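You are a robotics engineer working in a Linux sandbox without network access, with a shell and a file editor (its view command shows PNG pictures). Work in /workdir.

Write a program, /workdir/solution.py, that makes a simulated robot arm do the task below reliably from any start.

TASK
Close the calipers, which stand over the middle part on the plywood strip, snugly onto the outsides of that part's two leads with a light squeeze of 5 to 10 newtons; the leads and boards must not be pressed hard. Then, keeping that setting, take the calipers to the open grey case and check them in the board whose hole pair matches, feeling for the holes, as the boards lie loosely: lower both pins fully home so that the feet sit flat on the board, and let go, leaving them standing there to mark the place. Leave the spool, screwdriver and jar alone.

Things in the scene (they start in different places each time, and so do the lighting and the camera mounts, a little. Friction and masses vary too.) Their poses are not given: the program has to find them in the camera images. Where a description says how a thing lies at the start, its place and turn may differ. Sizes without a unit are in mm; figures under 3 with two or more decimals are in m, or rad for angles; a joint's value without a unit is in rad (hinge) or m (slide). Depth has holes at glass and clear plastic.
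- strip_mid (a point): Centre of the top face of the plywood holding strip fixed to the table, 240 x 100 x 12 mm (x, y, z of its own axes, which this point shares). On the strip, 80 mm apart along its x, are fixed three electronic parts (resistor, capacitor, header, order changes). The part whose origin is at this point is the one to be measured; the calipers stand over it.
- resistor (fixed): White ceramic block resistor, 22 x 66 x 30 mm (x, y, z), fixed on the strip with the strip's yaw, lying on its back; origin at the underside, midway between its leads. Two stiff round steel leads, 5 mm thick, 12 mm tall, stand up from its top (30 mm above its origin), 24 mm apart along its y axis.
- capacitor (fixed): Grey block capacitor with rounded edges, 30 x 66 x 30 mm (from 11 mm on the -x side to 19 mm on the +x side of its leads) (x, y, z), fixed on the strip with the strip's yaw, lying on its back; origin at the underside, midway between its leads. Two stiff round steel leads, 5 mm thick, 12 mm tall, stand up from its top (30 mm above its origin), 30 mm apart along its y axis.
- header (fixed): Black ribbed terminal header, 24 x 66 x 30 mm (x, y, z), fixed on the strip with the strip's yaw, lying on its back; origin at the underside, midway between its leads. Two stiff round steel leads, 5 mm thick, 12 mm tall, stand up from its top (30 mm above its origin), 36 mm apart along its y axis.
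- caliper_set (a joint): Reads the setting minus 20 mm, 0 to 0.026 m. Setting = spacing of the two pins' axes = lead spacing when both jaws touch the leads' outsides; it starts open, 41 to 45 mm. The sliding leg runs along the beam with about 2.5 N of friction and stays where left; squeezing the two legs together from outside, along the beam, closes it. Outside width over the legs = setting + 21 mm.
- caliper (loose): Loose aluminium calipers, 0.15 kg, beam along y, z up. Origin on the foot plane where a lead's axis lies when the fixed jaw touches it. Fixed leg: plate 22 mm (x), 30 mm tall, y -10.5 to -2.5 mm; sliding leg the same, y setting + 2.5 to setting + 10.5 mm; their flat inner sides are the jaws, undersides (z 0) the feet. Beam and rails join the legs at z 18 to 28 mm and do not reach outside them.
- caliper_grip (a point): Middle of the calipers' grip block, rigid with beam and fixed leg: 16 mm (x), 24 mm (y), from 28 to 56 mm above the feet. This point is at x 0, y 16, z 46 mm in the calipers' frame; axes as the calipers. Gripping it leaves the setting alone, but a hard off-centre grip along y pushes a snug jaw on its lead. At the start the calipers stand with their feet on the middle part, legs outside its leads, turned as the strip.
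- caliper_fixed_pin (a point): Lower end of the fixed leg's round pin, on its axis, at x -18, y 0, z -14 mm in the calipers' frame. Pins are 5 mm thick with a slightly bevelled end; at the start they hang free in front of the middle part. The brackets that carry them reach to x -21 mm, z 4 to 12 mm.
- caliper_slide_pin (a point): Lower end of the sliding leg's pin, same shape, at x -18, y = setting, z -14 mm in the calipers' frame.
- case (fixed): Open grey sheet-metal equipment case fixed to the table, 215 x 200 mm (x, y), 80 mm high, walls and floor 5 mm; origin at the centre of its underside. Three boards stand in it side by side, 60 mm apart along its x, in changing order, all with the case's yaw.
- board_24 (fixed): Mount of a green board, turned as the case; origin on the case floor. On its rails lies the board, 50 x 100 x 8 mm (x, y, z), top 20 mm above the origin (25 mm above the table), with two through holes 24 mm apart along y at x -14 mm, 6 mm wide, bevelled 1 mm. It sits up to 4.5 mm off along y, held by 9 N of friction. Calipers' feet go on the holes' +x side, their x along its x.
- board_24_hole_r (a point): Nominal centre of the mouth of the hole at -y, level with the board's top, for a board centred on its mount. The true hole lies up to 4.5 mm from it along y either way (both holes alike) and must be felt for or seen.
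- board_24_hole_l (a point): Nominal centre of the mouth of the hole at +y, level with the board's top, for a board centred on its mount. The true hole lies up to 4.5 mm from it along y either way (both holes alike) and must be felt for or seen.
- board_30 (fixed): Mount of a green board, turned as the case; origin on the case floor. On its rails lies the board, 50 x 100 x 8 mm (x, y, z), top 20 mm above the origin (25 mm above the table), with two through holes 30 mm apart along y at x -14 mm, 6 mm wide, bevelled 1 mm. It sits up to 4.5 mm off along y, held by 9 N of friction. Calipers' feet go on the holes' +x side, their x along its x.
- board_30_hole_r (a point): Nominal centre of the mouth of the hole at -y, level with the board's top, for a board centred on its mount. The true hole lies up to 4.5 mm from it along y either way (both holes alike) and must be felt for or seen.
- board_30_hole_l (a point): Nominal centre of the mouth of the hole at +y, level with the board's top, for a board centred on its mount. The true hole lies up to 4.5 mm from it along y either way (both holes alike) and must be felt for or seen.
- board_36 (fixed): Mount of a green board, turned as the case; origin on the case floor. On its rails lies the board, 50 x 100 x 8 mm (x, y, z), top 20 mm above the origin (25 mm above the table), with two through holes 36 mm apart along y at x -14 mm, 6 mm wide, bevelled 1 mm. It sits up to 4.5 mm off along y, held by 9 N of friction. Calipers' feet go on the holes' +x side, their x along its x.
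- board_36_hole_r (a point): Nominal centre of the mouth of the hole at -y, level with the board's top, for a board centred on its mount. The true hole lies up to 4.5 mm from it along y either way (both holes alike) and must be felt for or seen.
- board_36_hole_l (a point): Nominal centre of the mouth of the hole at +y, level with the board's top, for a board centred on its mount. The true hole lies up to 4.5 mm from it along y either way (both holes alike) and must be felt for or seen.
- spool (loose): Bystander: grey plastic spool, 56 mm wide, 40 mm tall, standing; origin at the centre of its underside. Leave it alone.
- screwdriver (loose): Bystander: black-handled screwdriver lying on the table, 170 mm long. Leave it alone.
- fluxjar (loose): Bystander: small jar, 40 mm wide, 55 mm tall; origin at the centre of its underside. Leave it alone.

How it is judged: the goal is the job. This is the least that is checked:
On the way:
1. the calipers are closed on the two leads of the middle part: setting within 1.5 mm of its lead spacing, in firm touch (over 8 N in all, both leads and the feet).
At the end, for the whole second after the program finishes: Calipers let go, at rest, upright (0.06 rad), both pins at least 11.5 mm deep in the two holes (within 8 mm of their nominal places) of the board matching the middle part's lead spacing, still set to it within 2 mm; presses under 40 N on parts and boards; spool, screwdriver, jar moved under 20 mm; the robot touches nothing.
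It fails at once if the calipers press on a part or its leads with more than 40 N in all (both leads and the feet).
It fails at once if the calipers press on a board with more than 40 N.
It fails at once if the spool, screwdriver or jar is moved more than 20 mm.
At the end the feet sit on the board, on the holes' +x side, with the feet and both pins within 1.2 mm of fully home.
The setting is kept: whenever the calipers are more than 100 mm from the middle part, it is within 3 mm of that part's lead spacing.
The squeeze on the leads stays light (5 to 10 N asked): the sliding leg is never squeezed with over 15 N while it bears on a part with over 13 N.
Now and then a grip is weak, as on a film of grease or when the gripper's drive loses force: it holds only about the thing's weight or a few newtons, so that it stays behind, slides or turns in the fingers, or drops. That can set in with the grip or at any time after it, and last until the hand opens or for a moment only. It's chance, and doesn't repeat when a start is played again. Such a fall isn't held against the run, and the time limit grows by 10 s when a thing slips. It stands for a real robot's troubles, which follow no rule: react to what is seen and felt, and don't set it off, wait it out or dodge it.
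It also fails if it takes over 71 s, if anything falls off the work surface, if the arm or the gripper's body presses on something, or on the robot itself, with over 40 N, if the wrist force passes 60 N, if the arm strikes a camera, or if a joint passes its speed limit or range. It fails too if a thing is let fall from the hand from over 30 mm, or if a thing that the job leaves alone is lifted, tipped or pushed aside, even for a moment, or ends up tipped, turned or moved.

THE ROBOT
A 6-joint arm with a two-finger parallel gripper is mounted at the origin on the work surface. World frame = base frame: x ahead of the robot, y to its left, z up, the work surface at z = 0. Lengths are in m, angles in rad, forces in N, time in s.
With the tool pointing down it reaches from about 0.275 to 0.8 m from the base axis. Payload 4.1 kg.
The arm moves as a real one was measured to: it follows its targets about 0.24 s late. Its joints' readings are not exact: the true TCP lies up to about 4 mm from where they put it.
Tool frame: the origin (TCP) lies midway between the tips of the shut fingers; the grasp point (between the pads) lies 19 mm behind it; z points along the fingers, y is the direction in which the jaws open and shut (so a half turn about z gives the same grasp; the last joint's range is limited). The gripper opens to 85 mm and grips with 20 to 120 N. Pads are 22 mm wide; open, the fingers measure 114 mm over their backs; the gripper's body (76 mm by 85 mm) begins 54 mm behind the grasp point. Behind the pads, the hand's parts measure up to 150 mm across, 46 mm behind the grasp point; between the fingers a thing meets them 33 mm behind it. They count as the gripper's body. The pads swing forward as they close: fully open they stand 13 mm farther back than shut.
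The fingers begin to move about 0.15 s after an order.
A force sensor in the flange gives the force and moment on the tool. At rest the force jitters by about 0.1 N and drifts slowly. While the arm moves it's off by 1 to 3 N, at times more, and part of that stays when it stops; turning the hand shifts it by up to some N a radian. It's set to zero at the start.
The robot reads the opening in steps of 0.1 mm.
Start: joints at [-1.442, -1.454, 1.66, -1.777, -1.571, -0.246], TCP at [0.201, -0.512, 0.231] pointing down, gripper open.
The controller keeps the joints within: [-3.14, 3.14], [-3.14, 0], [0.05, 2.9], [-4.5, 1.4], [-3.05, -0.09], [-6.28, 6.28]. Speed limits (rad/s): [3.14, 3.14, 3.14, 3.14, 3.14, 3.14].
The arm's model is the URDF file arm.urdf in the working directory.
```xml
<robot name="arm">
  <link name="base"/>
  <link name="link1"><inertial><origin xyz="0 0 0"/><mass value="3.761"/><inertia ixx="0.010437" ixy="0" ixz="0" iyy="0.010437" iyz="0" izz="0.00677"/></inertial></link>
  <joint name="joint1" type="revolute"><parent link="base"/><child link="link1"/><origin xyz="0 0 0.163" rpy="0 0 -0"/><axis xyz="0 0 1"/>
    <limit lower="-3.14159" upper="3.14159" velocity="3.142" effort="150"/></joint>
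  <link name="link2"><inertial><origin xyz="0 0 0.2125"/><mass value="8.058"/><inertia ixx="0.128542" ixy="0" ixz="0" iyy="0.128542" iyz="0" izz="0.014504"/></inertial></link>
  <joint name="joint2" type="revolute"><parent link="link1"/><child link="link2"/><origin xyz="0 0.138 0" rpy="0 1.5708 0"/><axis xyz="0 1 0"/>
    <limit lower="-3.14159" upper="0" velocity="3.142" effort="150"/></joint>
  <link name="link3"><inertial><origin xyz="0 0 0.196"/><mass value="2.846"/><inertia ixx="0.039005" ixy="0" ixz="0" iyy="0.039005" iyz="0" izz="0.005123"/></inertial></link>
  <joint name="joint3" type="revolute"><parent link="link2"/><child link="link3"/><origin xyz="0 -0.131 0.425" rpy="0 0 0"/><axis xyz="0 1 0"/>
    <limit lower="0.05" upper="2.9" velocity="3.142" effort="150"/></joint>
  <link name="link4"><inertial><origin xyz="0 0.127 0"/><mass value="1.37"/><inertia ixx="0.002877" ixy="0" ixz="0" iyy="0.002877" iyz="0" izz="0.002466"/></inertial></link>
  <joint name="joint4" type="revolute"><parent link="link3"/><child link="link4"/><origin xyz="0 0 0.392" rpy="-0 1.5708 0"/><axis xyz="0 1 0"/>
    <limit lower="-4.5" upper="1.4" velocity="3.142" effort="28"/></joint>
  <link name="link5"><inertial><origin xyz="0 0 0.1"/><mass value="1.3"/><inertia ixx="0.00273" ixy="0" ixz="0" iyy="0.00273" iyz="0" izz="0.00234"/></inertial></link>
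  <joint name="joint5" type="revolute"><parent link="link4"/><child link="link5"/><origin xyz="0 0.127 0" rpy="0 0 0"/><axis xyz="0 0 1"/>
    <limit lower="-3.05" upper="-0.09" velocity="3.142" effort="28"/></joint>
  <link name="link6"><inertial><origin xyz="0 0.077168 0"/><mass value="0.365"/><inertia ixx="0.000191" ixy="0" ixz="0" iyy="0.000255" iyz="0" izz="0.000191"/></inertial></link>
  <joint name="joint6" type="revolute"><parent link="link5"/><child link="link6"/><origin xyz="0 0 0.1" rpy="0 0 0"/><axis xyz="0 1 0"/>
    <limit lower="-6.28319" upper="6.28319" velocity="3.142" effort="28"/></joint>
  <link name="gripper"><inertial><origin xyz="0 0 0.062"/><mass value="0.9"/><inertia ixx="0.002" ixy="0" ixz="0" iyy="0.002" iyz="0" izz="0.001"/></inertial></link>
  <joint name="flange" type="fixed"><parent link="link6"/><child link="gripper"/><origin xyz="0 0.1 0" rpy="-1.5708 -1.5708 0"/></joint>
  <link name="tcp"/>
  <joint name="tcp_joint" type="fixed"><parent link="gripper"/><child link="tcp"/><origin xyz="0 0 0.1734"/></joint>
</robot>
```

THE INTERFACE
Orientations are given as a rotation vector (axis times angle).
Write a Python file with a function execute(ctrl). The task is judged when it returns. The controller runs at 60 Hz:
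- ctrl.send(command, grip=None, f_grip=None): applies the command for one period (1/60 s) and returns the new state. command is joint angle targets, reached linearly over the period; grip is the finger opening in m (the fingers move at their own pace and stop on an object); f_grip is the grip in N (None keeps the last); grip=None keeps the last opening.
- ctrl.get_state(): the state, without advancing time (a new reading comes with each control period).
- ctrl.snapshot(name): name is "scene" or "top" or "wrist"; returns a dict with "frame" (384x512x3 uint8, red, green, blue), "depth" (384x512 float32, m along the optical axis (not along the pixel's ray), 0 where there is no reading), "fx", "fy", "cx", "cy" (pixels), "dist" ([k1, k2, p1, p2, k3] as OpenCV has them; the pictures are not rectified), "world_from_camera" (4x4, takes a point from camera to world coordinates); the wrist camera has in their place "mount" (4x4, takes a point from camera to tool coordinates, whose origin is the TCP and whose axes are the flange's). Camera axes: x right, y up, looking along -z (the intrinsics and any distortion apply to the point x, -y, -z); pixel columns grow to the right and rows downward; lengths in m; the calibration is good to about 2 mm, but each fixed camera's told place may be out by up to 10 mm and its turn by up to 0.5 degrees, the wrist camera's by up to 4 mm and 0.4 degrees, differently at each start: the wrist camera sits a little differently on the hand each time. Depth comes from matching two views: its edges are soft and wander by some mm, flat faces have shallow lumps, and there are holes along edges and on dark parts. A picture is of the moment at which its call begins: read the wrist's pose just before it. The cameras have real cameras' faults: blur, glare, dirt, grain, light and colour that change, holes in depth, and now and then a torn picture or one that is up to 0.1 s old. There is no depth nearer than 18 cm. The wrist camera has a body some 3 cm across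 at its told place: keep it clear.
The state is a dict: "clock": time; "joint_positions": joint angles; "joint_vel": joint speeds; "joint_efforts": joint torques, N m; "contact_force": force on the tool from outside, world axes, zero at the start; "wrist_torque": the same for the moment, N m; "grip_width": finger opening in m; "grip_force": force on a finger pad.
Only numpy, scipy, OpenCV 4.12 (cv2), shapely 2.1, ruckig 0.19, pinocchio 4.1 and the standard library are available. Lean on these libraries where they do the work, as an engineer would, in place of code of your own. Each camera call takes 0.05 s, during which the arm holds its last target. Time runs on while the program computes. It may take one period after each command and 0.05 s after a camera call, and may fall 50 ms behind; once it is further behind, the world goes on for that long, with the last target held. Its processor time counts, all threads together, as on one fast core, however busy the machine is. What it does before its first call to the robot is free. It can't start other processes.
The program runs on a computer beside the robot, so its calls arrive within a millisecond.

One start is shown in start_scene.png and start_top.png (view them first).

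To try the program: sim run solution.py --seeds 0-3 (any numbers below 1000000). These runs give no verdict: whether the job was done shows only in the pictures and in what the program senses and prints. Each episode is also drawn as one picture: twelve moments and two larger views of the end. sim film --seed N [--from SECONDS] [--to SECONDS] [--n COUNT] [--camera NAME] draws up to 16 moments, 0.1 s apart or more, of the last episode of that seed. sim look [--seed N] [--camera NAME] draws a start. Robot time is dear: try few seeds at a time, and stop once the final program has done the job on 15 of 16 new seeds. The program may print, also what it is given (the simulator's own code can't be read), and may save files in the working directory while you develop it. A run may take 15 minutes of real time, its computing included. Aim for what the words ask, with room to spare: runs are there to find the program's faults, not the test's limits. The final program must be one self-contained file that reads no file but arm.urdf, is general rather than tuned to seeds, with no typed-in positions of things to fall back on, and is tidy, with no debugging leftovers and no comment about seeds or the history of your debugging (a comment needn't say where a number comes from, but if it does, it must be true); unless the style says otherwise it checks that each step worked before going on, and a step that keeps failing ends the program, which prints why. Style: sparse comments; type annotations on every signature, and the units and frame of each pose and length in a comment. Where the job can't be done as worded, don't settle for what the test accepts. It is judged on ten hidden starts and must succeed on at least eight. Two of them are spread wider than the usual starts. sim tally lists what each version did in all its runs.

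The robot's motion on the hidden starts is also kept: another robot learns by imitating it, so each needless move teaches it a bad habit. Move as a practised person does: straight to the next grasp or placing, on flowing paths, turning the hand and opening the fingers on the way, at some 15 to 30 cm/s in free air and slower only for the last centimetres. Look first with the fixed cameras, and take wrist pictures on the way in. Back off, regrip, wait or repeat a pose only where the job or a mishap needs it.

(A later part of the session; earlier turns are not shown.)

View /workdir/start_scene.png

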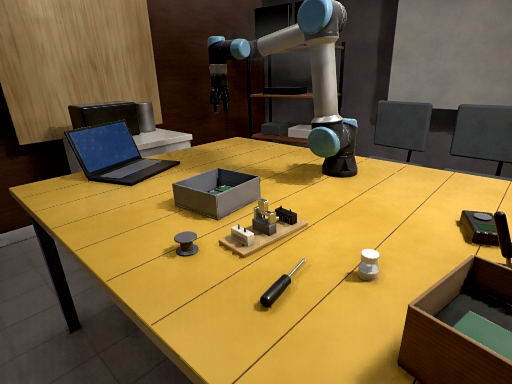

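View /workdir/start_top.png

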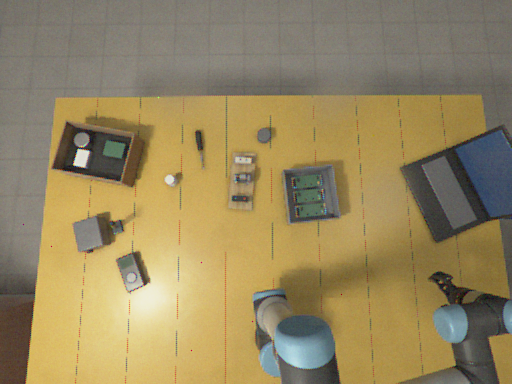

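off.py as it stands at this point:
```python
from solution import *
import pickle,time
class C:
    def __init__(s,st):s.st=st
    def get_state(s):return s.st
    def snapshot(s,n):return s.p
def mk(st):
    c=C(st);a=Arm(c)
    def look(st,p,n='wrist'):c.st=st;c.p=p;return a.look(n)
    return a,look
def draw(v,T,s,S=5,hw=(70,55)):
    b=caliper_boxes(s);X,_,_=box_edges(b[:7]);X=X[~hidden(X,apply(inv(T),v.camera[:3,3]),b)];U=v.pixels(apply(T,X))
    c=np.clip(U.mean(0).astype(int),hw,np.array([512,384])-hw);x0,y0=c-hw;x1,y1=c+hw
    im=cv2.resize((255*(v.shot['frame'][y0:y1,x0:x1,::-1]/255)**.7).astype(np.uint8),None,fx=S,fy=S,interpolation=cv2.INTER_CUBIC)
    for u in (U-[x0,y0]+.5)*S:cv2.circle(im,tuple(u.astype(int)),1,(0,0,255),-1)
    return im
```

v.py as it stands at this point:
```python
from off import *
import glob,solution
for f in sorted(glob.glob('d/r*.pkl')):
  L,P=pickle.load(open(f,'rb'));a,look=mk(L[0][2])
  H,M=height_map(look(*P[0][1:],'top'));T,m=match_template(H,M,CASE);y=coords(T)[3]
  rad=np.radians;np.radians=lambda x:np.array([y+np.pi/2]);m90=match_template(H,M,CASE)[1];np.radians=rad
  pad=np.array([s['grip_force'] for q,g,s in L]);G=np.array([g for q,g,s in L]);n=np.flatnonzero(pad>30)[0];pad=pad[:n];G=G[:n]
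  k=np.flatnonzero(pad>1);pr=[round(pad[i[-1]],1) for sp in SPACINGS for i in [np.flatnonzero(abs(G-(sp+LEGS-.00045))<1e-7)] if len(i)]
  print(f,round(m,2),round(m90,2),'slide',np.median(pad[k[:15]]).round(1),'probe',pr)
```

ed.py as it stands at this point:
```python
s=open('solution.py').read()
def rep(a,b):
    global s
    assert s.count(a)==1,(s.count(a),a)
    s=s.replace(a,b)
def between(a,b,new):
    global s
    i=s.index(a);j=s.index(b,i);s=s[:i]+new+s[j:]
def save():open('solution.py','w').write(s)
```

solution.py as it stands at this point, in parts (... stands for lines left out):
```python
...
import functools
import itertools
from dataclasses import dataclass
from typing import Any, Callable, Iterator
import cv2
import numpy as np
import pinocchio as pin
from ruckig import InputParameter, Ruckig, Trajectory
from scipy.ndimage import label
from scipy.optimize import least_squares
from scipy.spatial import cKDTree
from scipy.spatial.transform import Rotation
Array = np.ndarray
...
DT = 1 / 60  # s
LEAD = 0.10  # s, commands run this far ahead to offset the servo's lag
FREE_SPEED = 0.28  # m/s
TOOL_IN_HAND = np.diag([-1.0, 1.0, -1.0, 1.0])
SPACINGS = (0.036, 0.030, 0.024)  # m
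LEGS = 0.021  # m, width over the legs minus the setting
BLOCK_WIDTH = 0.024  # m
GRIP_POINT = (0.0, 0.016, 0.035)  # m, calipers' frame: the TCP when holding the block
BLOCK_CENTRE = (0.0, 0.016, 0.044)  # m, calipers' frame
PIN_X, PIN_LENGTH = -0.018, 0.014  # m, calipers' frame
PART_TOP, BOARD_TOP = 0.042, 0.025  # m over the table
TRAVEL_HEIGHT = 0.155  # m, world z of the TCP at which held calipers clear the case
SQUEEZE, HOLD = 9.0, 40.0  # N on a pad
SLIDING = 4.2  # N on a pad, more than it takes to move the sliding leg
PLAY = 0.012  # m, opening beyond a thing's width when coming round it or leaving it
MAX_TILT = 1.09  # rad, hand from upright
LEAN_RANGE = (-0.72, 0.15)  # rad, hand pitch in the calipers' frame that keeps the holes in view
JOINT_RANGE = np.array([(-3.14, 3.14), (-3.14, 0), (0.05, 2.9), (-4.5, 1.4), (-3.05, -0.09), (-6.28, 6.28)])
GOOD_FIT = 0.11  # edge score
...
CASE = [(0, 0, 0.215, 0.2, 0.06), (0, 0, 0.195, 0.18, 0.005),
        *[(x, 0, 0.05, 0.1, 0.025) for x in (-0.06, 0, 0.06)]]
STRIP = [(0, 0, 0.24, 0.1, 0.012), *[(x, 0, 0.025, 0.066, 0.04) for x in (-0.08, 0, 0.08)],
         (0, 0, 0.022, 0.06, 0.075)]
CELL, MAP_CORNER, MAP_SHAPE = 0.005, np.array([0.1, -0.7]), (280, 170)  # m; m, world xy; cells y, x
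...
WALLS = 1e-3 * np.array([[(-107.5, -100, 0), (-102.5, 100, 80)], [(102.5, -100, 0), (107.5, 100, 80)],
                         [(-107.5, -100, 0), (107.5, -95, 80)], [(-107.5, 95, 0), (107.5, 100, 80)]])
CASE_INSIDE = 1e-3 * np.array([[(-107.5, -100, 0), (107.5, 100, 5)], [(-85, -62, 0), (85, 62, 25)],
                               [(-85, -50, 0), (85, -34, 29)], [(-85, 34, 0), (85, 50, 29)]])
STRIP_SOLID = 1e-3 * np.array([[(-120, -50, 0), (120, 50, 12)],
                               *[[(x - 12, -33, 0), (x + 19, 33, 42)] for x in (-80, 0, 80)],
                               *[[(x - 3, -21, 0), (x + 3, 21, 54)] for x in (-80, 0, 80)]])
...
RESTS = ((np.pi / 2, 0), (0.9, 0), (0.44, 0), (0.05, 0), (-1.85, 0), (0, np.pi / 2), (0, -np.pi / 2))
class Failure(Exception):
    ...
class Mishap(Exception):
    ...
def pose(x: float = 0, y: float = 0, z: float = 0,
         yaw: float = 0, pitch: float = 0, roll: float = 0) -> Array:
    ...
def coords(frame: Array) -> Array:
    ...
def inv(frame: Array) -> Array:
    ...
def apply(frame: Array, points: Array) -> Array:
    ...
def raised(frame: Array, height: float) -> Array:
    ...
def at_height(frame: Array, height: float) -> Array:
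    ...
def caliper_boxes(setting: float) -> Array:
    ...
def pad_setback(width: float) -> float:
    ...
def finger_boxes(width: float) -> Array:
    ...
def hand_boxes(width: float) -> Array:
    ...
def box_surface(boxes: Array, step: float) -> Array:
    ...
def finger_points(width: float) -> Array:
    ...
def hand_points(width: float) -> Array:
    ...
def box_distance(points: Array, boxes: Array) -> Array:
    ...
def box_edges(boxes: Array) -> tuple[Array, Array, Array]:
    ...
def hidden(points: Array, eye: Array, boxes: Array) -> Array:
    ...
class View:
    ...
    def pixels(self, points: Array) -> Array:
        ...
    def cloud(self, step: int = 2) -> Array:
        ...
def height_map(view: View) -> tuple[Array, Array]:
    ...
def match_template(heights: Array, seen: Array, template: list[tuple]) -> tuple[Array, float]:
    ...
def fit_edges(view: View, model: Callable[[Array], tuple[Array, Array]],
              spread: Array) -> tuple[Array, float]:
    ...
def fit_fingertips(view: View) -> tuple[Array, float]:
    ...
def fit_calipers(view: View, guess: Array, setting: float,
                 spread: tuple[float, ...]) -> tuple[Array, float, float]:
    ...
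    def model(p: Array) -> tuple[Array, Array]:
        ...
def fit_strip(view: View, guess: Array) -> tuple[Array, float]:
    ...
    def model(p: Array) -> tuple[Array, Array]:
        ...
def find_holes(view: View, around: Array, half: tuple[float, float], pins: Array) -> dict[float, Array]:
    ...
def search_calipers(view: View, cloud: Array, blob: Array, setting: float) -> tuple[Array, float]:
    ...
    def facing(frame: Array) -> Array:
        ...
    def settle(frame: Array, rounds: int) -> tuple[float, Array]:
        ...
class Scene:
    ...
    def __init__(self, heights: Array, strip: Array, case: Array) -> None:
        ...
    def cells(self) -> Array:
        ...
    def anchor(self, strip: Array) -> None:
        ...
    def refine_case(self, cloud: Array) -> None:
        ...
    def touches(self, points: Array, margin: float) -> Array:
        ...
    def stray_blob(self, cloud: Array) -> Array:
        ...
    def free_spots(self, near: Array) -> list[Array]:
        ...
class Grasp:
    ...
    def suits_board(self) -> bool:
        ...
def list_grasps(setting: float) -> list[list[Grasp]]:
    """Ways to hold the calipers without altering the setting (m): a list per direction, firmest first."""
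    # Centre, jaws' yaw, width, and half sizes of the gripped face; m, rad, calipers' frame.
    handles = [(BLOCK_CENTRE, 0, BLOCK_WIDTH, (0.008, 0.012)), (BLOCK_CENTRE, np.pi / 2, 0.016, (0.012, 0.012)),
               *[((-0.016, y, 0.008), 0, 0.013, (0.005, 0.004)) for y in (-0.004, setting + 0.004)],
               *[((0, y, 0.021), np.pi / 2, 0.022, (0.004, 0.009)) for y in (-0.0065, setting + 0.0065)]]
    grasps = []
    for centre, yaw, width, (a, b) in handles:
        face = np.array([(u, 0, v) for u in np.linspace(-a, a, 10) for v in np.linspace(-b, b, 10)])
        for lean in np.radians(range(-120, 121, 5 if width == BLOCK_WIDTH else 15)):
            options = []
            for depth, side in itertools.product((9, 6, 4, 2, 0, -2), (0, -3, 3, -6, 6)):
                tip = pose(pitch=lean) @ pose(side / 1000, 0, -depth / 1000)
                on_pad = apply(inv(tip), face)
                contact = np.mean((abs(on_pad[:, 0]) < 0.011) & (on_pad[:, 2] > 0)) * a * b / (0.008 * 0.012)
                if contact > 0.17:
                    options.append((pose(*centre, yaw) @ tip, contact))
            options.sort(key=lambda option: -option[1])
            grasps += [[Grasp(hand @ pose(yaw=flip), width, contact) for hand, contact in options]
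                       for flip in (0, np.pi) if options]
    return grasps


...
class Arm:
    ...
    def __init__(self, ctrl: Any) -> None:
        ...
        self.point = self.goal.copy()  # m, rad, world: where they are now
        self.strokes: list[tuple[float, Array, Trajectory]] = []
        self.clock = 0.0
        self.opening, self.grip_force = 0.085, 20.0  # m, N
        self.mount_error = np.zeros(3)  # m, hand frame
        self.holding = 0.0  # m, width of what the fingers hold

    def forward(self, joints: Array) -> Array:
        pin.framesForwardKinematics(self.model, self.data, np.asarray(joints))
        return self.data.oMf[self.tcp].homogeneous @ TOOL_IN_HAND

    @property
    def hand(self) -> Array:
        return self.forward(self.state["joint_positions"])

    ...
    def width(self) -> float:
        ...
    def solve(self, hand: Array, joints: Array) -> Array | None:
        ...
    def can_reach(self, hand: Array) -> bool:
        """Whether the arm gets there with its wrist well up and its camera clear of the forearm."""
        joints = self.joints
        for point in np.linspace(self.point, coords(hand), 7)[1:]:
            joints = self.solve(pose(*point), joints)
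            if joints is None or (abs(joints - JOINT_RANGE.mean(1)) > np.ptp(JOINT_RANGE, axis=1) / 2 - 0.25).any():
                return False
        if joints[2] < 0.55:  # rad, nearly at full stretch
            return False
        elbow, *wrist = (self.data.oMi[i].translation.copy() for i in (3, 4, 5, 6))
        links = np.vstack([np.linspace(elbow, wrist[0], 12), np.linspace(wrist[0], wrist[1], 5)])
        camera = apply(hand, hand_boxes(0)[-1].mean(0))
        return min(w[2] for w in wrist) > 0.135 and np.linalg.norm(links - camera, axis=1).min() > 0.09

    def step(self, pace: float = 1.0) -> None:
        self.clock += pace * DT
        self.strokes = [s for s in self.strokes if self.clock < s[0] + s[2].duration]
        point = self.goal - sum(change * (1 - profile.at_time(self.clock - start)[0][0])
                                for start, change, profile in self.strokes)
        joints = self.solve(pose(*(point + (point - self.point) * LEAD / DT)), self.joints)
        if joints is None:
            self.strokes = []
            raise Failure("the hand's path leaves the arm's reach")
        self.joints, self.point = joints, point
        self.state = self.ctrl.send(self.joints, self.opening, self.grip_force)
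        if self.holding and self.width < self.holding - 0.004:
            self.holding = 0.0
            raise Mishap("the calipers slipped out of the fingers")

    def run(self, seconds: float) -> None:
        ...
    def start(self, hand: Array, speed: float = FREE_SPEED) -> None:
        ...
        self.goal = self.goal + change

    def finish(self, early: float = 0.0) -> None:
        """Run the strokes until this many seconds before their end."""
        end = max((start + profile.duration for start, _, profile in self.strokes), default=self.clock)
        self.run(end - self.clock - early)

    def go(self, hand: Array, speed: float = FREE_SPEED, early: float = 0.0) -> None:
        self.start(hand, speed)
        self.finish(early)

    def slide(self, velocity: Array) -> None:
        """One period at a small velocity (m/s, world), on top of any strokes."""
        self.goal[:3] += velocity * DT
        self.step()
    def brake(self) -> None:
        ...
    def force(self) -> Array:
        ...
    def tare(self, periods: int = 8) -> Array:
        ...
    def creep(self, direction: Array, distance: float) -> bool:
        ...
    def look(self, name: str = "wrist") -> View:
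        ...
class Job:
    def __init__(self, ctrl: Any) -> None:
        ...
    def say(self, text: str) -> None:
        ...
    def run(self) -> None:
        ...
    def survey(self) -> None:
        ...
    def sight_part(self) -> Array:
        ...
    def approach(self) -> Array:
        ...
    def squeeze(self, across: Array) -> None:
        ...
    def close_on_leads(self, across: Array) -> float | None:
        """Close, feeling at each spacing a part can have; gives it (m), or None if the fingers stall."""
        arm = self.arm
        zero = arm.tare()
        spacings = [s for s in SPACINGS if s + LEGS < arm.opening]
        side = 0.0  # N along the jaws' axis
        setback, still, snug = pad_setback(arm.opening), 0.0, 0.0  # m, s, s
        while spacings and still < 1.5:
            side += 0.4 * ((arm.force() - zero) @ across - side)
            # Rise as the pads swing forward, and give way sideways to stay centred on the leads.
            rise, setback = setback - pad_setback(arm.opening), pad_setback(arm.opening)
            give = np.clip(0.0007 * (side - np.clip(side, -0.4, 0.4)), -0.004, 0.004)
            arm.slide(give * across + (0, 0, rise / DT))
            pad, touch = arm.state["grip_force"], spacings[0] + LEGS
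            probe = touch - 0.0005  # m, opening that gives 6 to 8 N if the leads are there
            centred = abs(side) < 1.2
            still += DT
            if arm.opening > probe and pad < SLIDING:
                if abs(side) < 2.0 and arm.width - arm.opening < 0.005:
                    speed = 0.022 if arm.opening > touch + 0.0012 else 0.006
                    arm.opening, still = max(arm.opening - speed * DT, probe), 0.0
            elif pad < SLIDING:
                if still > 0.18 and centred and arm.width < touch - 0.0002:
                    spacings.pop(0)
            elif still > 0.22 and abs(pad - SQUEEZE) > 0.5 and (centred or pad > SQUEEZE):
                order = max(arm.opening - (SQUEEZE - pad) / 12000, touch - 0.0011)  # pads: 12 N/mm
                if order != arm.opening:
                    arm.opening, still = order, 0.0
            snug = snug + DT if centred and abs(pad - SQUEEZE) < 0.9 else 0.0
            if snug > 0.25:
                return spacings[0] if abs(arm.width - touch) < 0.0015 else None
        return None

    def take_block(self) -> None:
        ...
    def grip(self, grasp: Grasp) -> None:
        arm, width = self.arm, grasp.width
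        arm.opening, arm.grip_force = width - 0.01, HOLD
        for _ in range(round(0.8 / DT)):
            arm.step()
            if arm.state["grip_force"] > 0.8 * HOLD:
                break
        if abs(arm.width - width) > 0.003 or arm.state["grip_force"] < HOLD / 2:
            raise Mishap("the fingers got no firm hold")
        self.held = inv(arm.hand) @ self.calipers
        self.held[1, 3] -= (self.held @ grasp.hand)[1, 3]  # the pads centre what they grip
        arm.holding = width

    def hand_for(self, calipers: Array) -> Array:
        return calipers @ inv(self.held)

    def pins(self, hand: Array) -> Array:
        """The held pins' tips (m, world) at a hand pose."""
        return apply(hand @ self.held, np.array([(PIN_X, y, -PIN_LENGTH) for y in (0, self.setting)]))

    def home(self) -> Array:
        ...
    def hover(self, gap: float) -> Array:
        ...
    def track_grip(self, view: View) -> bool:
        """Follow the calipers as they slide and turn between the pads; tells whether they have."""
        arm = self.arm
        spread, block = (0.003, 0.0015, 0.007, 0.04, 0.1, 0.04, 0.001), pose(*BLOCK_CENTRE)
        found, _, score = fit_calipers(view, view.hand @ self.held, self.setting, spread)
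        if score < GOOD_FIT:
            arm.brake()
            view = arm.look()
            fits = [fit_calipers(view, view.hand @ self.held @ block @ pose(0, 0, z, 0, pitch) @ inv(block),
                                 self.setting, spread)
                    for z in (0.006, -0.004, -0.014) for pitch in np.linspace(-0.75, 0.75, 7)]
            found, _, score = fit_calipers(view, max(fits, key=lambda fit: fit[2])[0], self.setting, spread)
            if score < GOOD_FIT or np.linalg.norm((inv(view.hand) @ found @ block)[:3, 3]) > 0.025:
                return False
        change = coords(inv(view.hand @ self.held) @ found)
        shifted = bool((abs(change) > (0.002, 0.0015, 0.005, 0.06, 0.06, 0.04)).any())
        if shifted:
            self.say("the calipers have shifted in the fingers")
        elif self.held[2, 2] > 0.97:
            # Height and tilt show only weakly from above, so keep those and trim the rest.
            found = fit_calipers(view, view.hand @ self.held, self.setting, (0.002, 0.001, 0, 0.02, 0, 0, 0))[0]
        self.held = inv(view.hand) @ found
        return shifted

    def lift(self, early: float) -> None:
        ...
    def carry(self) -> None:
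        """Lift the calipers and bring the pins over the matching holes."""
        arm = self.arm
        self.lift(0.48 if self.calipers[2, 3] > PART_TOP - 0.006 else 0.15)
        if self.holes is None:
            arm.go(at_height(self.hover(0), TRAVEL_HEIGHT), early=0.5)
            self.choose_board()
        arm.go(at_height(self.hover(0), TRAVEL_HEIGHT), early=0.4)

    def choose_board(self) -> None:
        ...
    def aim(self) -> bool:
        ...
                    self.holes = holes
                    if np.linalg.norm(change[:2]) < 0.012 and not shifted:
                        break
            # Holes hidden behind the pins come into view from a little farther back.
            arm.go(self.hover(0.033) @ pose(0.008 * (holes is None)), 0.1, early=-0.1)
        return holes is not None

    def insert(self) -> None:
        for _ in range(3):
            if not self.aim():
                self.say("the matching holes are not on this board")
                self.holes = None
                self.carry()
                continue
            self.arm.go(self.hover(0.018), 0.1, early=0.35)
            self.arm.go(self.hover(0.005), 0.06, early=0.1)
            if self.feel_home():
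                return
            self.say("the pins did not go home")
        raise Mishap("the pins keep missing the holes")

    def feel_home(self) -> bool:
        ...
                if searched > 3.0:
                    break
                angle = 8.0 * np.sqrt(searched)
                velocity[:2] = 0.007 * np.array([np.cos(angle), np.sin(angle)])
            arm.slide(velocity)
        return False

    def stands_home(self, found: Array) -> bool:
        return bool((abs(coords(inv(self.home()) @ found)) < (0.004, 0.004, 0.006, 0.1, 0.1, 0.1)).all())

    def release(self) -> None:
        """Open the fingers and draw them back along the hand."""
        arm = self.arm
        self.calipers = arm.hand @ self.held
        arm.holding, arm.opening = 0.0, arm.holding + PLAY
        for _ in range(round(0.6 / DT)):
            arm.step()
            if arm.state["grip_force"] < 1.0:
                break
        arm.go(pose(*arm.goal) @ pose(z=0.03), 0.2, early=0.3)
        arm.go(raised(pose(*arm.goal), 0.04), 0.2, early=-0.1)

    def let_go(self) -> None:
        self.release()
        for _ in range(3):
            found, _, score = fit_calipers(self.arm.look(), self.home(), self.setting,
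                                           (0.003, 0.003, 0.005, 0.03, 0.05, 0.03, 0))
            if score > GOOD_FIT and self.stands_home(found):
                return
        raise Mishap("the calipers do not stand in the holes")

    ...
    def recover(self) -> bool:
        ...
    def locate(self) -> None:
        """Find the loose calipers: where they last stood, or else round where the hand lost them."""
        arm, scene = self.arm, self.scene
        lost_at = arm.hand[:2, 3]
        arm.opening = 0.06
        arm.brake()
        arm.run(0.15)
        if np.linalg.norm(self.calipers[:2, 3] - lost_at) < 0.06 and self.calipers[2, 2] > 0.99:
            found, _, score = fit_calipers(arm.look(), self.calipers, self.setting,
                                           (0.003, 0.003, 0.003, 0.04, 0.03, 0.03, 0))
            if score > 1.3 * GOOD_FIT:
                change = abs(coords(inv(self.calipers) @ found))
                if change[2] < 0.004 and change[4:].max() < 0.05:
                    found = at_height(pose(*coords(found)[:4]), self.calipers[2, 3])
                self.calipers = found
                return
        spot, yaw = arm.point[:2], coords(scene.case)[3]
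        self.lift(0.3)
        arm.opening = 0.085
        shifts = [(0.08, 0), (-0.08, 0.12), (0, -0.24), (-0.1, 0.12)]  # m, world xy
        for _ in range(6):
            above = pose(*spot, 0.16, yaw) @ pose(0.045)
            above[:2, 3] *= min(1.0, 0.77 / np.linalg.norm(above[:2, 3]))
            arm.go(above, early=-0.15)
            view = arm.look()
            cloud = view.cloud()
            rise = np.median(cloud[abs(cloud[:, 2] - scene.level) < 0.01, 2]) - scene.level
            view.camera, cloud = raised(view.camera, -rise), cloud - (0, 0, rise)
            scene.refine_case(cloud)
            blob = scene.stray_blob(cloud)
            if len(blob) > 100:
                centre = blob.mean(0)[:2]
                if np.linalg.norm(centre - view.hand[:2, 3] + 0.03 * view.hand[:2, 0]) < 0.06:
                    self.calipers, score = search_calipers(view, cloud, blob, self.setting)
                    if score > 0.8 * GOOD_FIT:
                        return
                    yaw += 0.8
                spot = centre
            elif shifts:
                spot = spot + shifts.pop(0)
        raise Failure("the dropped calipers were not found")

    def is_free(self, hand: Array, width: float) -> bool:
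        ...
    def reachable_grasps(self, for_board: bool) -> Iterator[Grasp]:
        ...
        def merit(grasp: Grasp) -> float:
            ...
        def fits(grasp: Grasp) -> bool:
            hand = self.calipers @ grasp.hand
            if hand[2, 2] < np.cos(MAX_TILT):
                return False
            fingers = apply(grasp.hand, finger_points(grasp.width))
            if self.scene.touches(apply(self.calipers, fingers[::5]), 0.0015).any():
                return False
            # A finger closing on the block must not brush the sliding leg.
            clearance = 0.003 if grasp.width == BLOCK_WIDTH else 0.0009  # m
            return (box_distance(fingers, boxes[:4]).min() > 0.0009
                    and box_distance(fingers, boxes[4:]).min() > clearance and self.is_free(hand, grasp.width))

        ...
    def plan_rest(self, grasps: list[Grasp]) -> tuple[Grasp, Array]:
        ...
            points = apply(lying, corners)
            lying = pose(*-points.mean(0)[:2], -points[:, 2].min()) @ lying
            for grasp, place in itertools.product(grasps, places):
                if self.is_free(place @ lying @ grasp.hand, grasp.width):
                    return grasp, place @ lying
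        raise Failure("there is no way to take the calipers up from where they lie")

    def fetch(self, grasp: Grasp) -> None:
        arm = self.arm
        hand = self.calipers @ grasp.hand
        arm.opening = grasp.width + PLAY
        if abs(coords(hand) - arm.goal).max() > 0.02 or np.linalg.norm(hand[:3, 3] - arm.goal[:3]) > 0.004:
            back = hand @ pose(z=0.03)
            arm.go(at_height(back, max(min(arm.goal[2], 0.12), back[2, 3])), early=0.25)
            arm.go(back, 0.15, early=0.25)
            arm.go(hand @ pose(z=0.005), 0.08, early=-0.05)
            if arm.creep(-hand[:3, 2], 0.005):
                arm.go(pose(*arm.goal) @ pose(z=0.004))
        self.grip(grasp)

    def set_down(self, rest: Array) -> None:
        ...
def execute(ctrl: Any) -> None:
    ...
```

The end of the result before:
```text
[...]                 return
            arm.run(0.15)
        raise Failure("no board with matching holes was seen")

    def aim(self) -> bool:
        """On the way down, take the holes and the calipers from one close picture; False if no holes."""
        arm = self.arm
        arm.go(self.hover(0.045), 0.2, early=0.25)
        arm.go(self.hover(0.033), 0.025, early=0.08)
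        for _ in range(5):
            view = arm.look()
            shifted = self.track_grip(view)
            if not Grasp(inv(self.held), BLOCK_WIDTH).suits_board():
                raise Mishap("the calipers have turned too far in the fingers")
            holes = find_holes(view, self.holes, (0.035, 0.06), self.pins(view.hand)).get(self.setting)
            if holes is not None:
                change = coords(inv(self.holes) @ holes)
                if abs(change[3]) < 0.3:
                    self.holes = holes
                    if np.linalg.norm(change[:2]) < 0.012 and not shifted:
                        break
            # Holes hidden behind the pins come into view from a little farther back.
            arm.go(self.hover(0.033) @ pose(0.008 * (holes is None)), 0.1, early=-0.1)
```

```bash
cd /workdir; cat > v.py <<'E'
from off import *
import glob,collections
R=collections.defaultdict(list)
for f in sorted(glob.glob('d/r*.pkl')):
  L,P=pickle.load(open(f,'rb'))
  pad=np.array([s['grip_force'] for q,g,s in L]);G=np.array([g for q,g,s in L]);W=np.array([s['grip_width'] for q,g,s in L]);n=np.flatnonzero(pad>30)[0]
  for sp in SPACINGS:
    i=np.flatnonzero((abs(G[:n]-(sp+LEGS-.00047))<4e-5))
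    if len(i)>5:
      con=pad[i[-1]]>4.2
      for k in range(i[0],i[-1]+1):R[(sp,con,round((W[k]-sp-LEGS)*1e3,2))].append(pad[k])
for k in sorted(R):
  if k[2]<0:print(k,len(R[k]),round(min(R[k]),1),round(max(R[k]),1))
E
python3 v.py; python3 - <<'E'
from ed import *
rep('''        while spacings and still < 1.5:
''','''        for _ in range(round(9 / DT)):
            if not spacings or still > 1.5:
                break
''')
rep("touch - 0.0011)","touch - 0.001)")
rep("        self.lift(0.48 if self.calipers[2, 3] > PART_TOP - 0.006 else 0.15)\n","""        on_part = self.calipers[2, 2] > 0.99 and abs(self.calipers[2, 3] - PART_TOP) < 0.006
        self.lift(0.48 if on_part else 0.15)
""")
rep('''            raise Mishap("the fingers got no firm hold")''','''            arm.opening = width + PLAY
            raise Mishap("the fingers got no firm hold")''')
rep("        arm.opening = 0.06\n","        if arm.opening < 0.02:\n            arm.opening = 0.06\n")
rep('''            if joints is None or (abs(joints - JOINT_RANGE.mean(1)) > np.ptp(JOINT_RANGE, axis=1) / 2 - 0.25).any():
''','''            if joints is None or np.min([joints - JOINT_RANGE[:, 0], JOINT_RANGE[:, 1] - joints]) < 0.25:
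''')
rep('''(0.008, 0.012)), (BLOCK_CENTRE, np.pi''','''(0.008, 0.012)),
               (BLOCK_CENTRE, np.pi''')
rep('''            found = fit_calipers(view, view.hand @ self.held, self.setting, (0.002, 0.001, 0, 0.02, 0, 0, 0))[0]
''','''            found, _, _ = fit_calipers(view, view.hand @ self.held, self.setting,
                                       (0.002, 0.001, 0, 0.02, 0, 0, 0))
''')
rep('''                    and box_distance(fingers, boxes[4:]).min() > clearance and self.is_free''','''                    and box_distance(fingers, boxes[4:]).min() > clearance
                    and self.is_free''')
rep("    def insert(self) -> None:\n",'    def insert(self) -> None:\n        """Aim and lower until the feet sit on the board."""\n')
rep("    def let_go(self) -> None:\n",'    def let_go(self) -> None:\n        """Release, and see that the calipers stand in the holes."""\n')
rep("    def fetch(self, grasp: Grasp) -> None:\n",'    def fetch(self, grasp: Grasp) -> None:\n        """Come down round the loose calipers and grip them."""\n')
rep("    def stands_home(self, found: Array) -> bool:\n",'    def stands_home(self, found: Array) -> bool:\n        """Whether the calipers\' pose, as seen, is upright in the holes."""\n')
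rep("    def hand_for(self, calipers: Array) -> Array:\n",'    def hand_for(self, calipers: Array) -> Array:\n        """The hand\'s pose that puts the held calipers in this pose."""\n')
rep("    def forward(self, joints: Array) -> Array:\n",'    def forward(self, joints: Array) -> Array:\n        """The hand\'s pose at these joint angles."""\n')
rep("    def go(self, hand: Array, speed: float = FREE_SPEED, early: float = 0.0) -> None:\n",'    def go(self, hand: Array, speed: float = FREE_SPEED, early: float = 0.0) -> None:\n        """Move to a hand pose (speed in m/s), returning early (s) before the end; negative to settle."""\n')
rep("    def step(self, pace: float = 1.0) -> None:\n",'    def step(self, pace: float = 1.0) -> None:\n        """One control period, with the strokes running at this share of their speed."""\n')
save()
E
grep -n -i -E "dbg|seed" solution.py; awk 'length>110' solution.py
```

```text
(0.024, np.True_, np.float64(-0.31)) 99 5.2 9.0
(0.024, np.True_, np.float64(-0.2)) 12 4.1 8.8
(0.024, np.True_, np.float64(-0.09)) 23 2.8 6.8
(0.03, np.False_, np.float64(-0.49)) 3 2.7 2.8
(0.03, np.False_, np.float64(-0.38)) 39 2.5 3.0
(0.03, np.False_, np.float64(-0.26)) 10 2.8 2.9
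(0.03, np.False_, np.float64(-0.15)) 11 2.8 2.9
(0.03, np.False_, np.float64(-0.04)) 10 2.8 2.9
(0.03, np.True_, np.float64(-0.38)) 86 5.5 8.1
(0.03, np.True_, np.float64(-0.26)) 29 4.4 7.7
(0.03, np.True_, np.float64(-0.15)) 12 3.5 6.3
(0.03, np.True_, np.float64(-0.04)) 8 3.2 5.3
(0.036, np.False_, np.float64(-0.44)) 46 2.3 3.0
(0.036, np.False_, np.float64(-0.33)) 39 2.8 3.0
(0.036, np.False_, np.float64(-0.22)) 23 2.8 3.0
(0.036, np.False_, np.float64(-0.1)) 24 2.8 3.0
(0.036, np.True_, np.float64(-0.44)) 19 6.4 6.4
(0.036, np.True_, np.float64(-0.33)) 91 5.1 8.2
(0.036, np.True_, np.float64(-0.22)) 11 3.3 7.5
(0.036, np.True_, np.float64(-0.1)) 17 2.6 6.5
```

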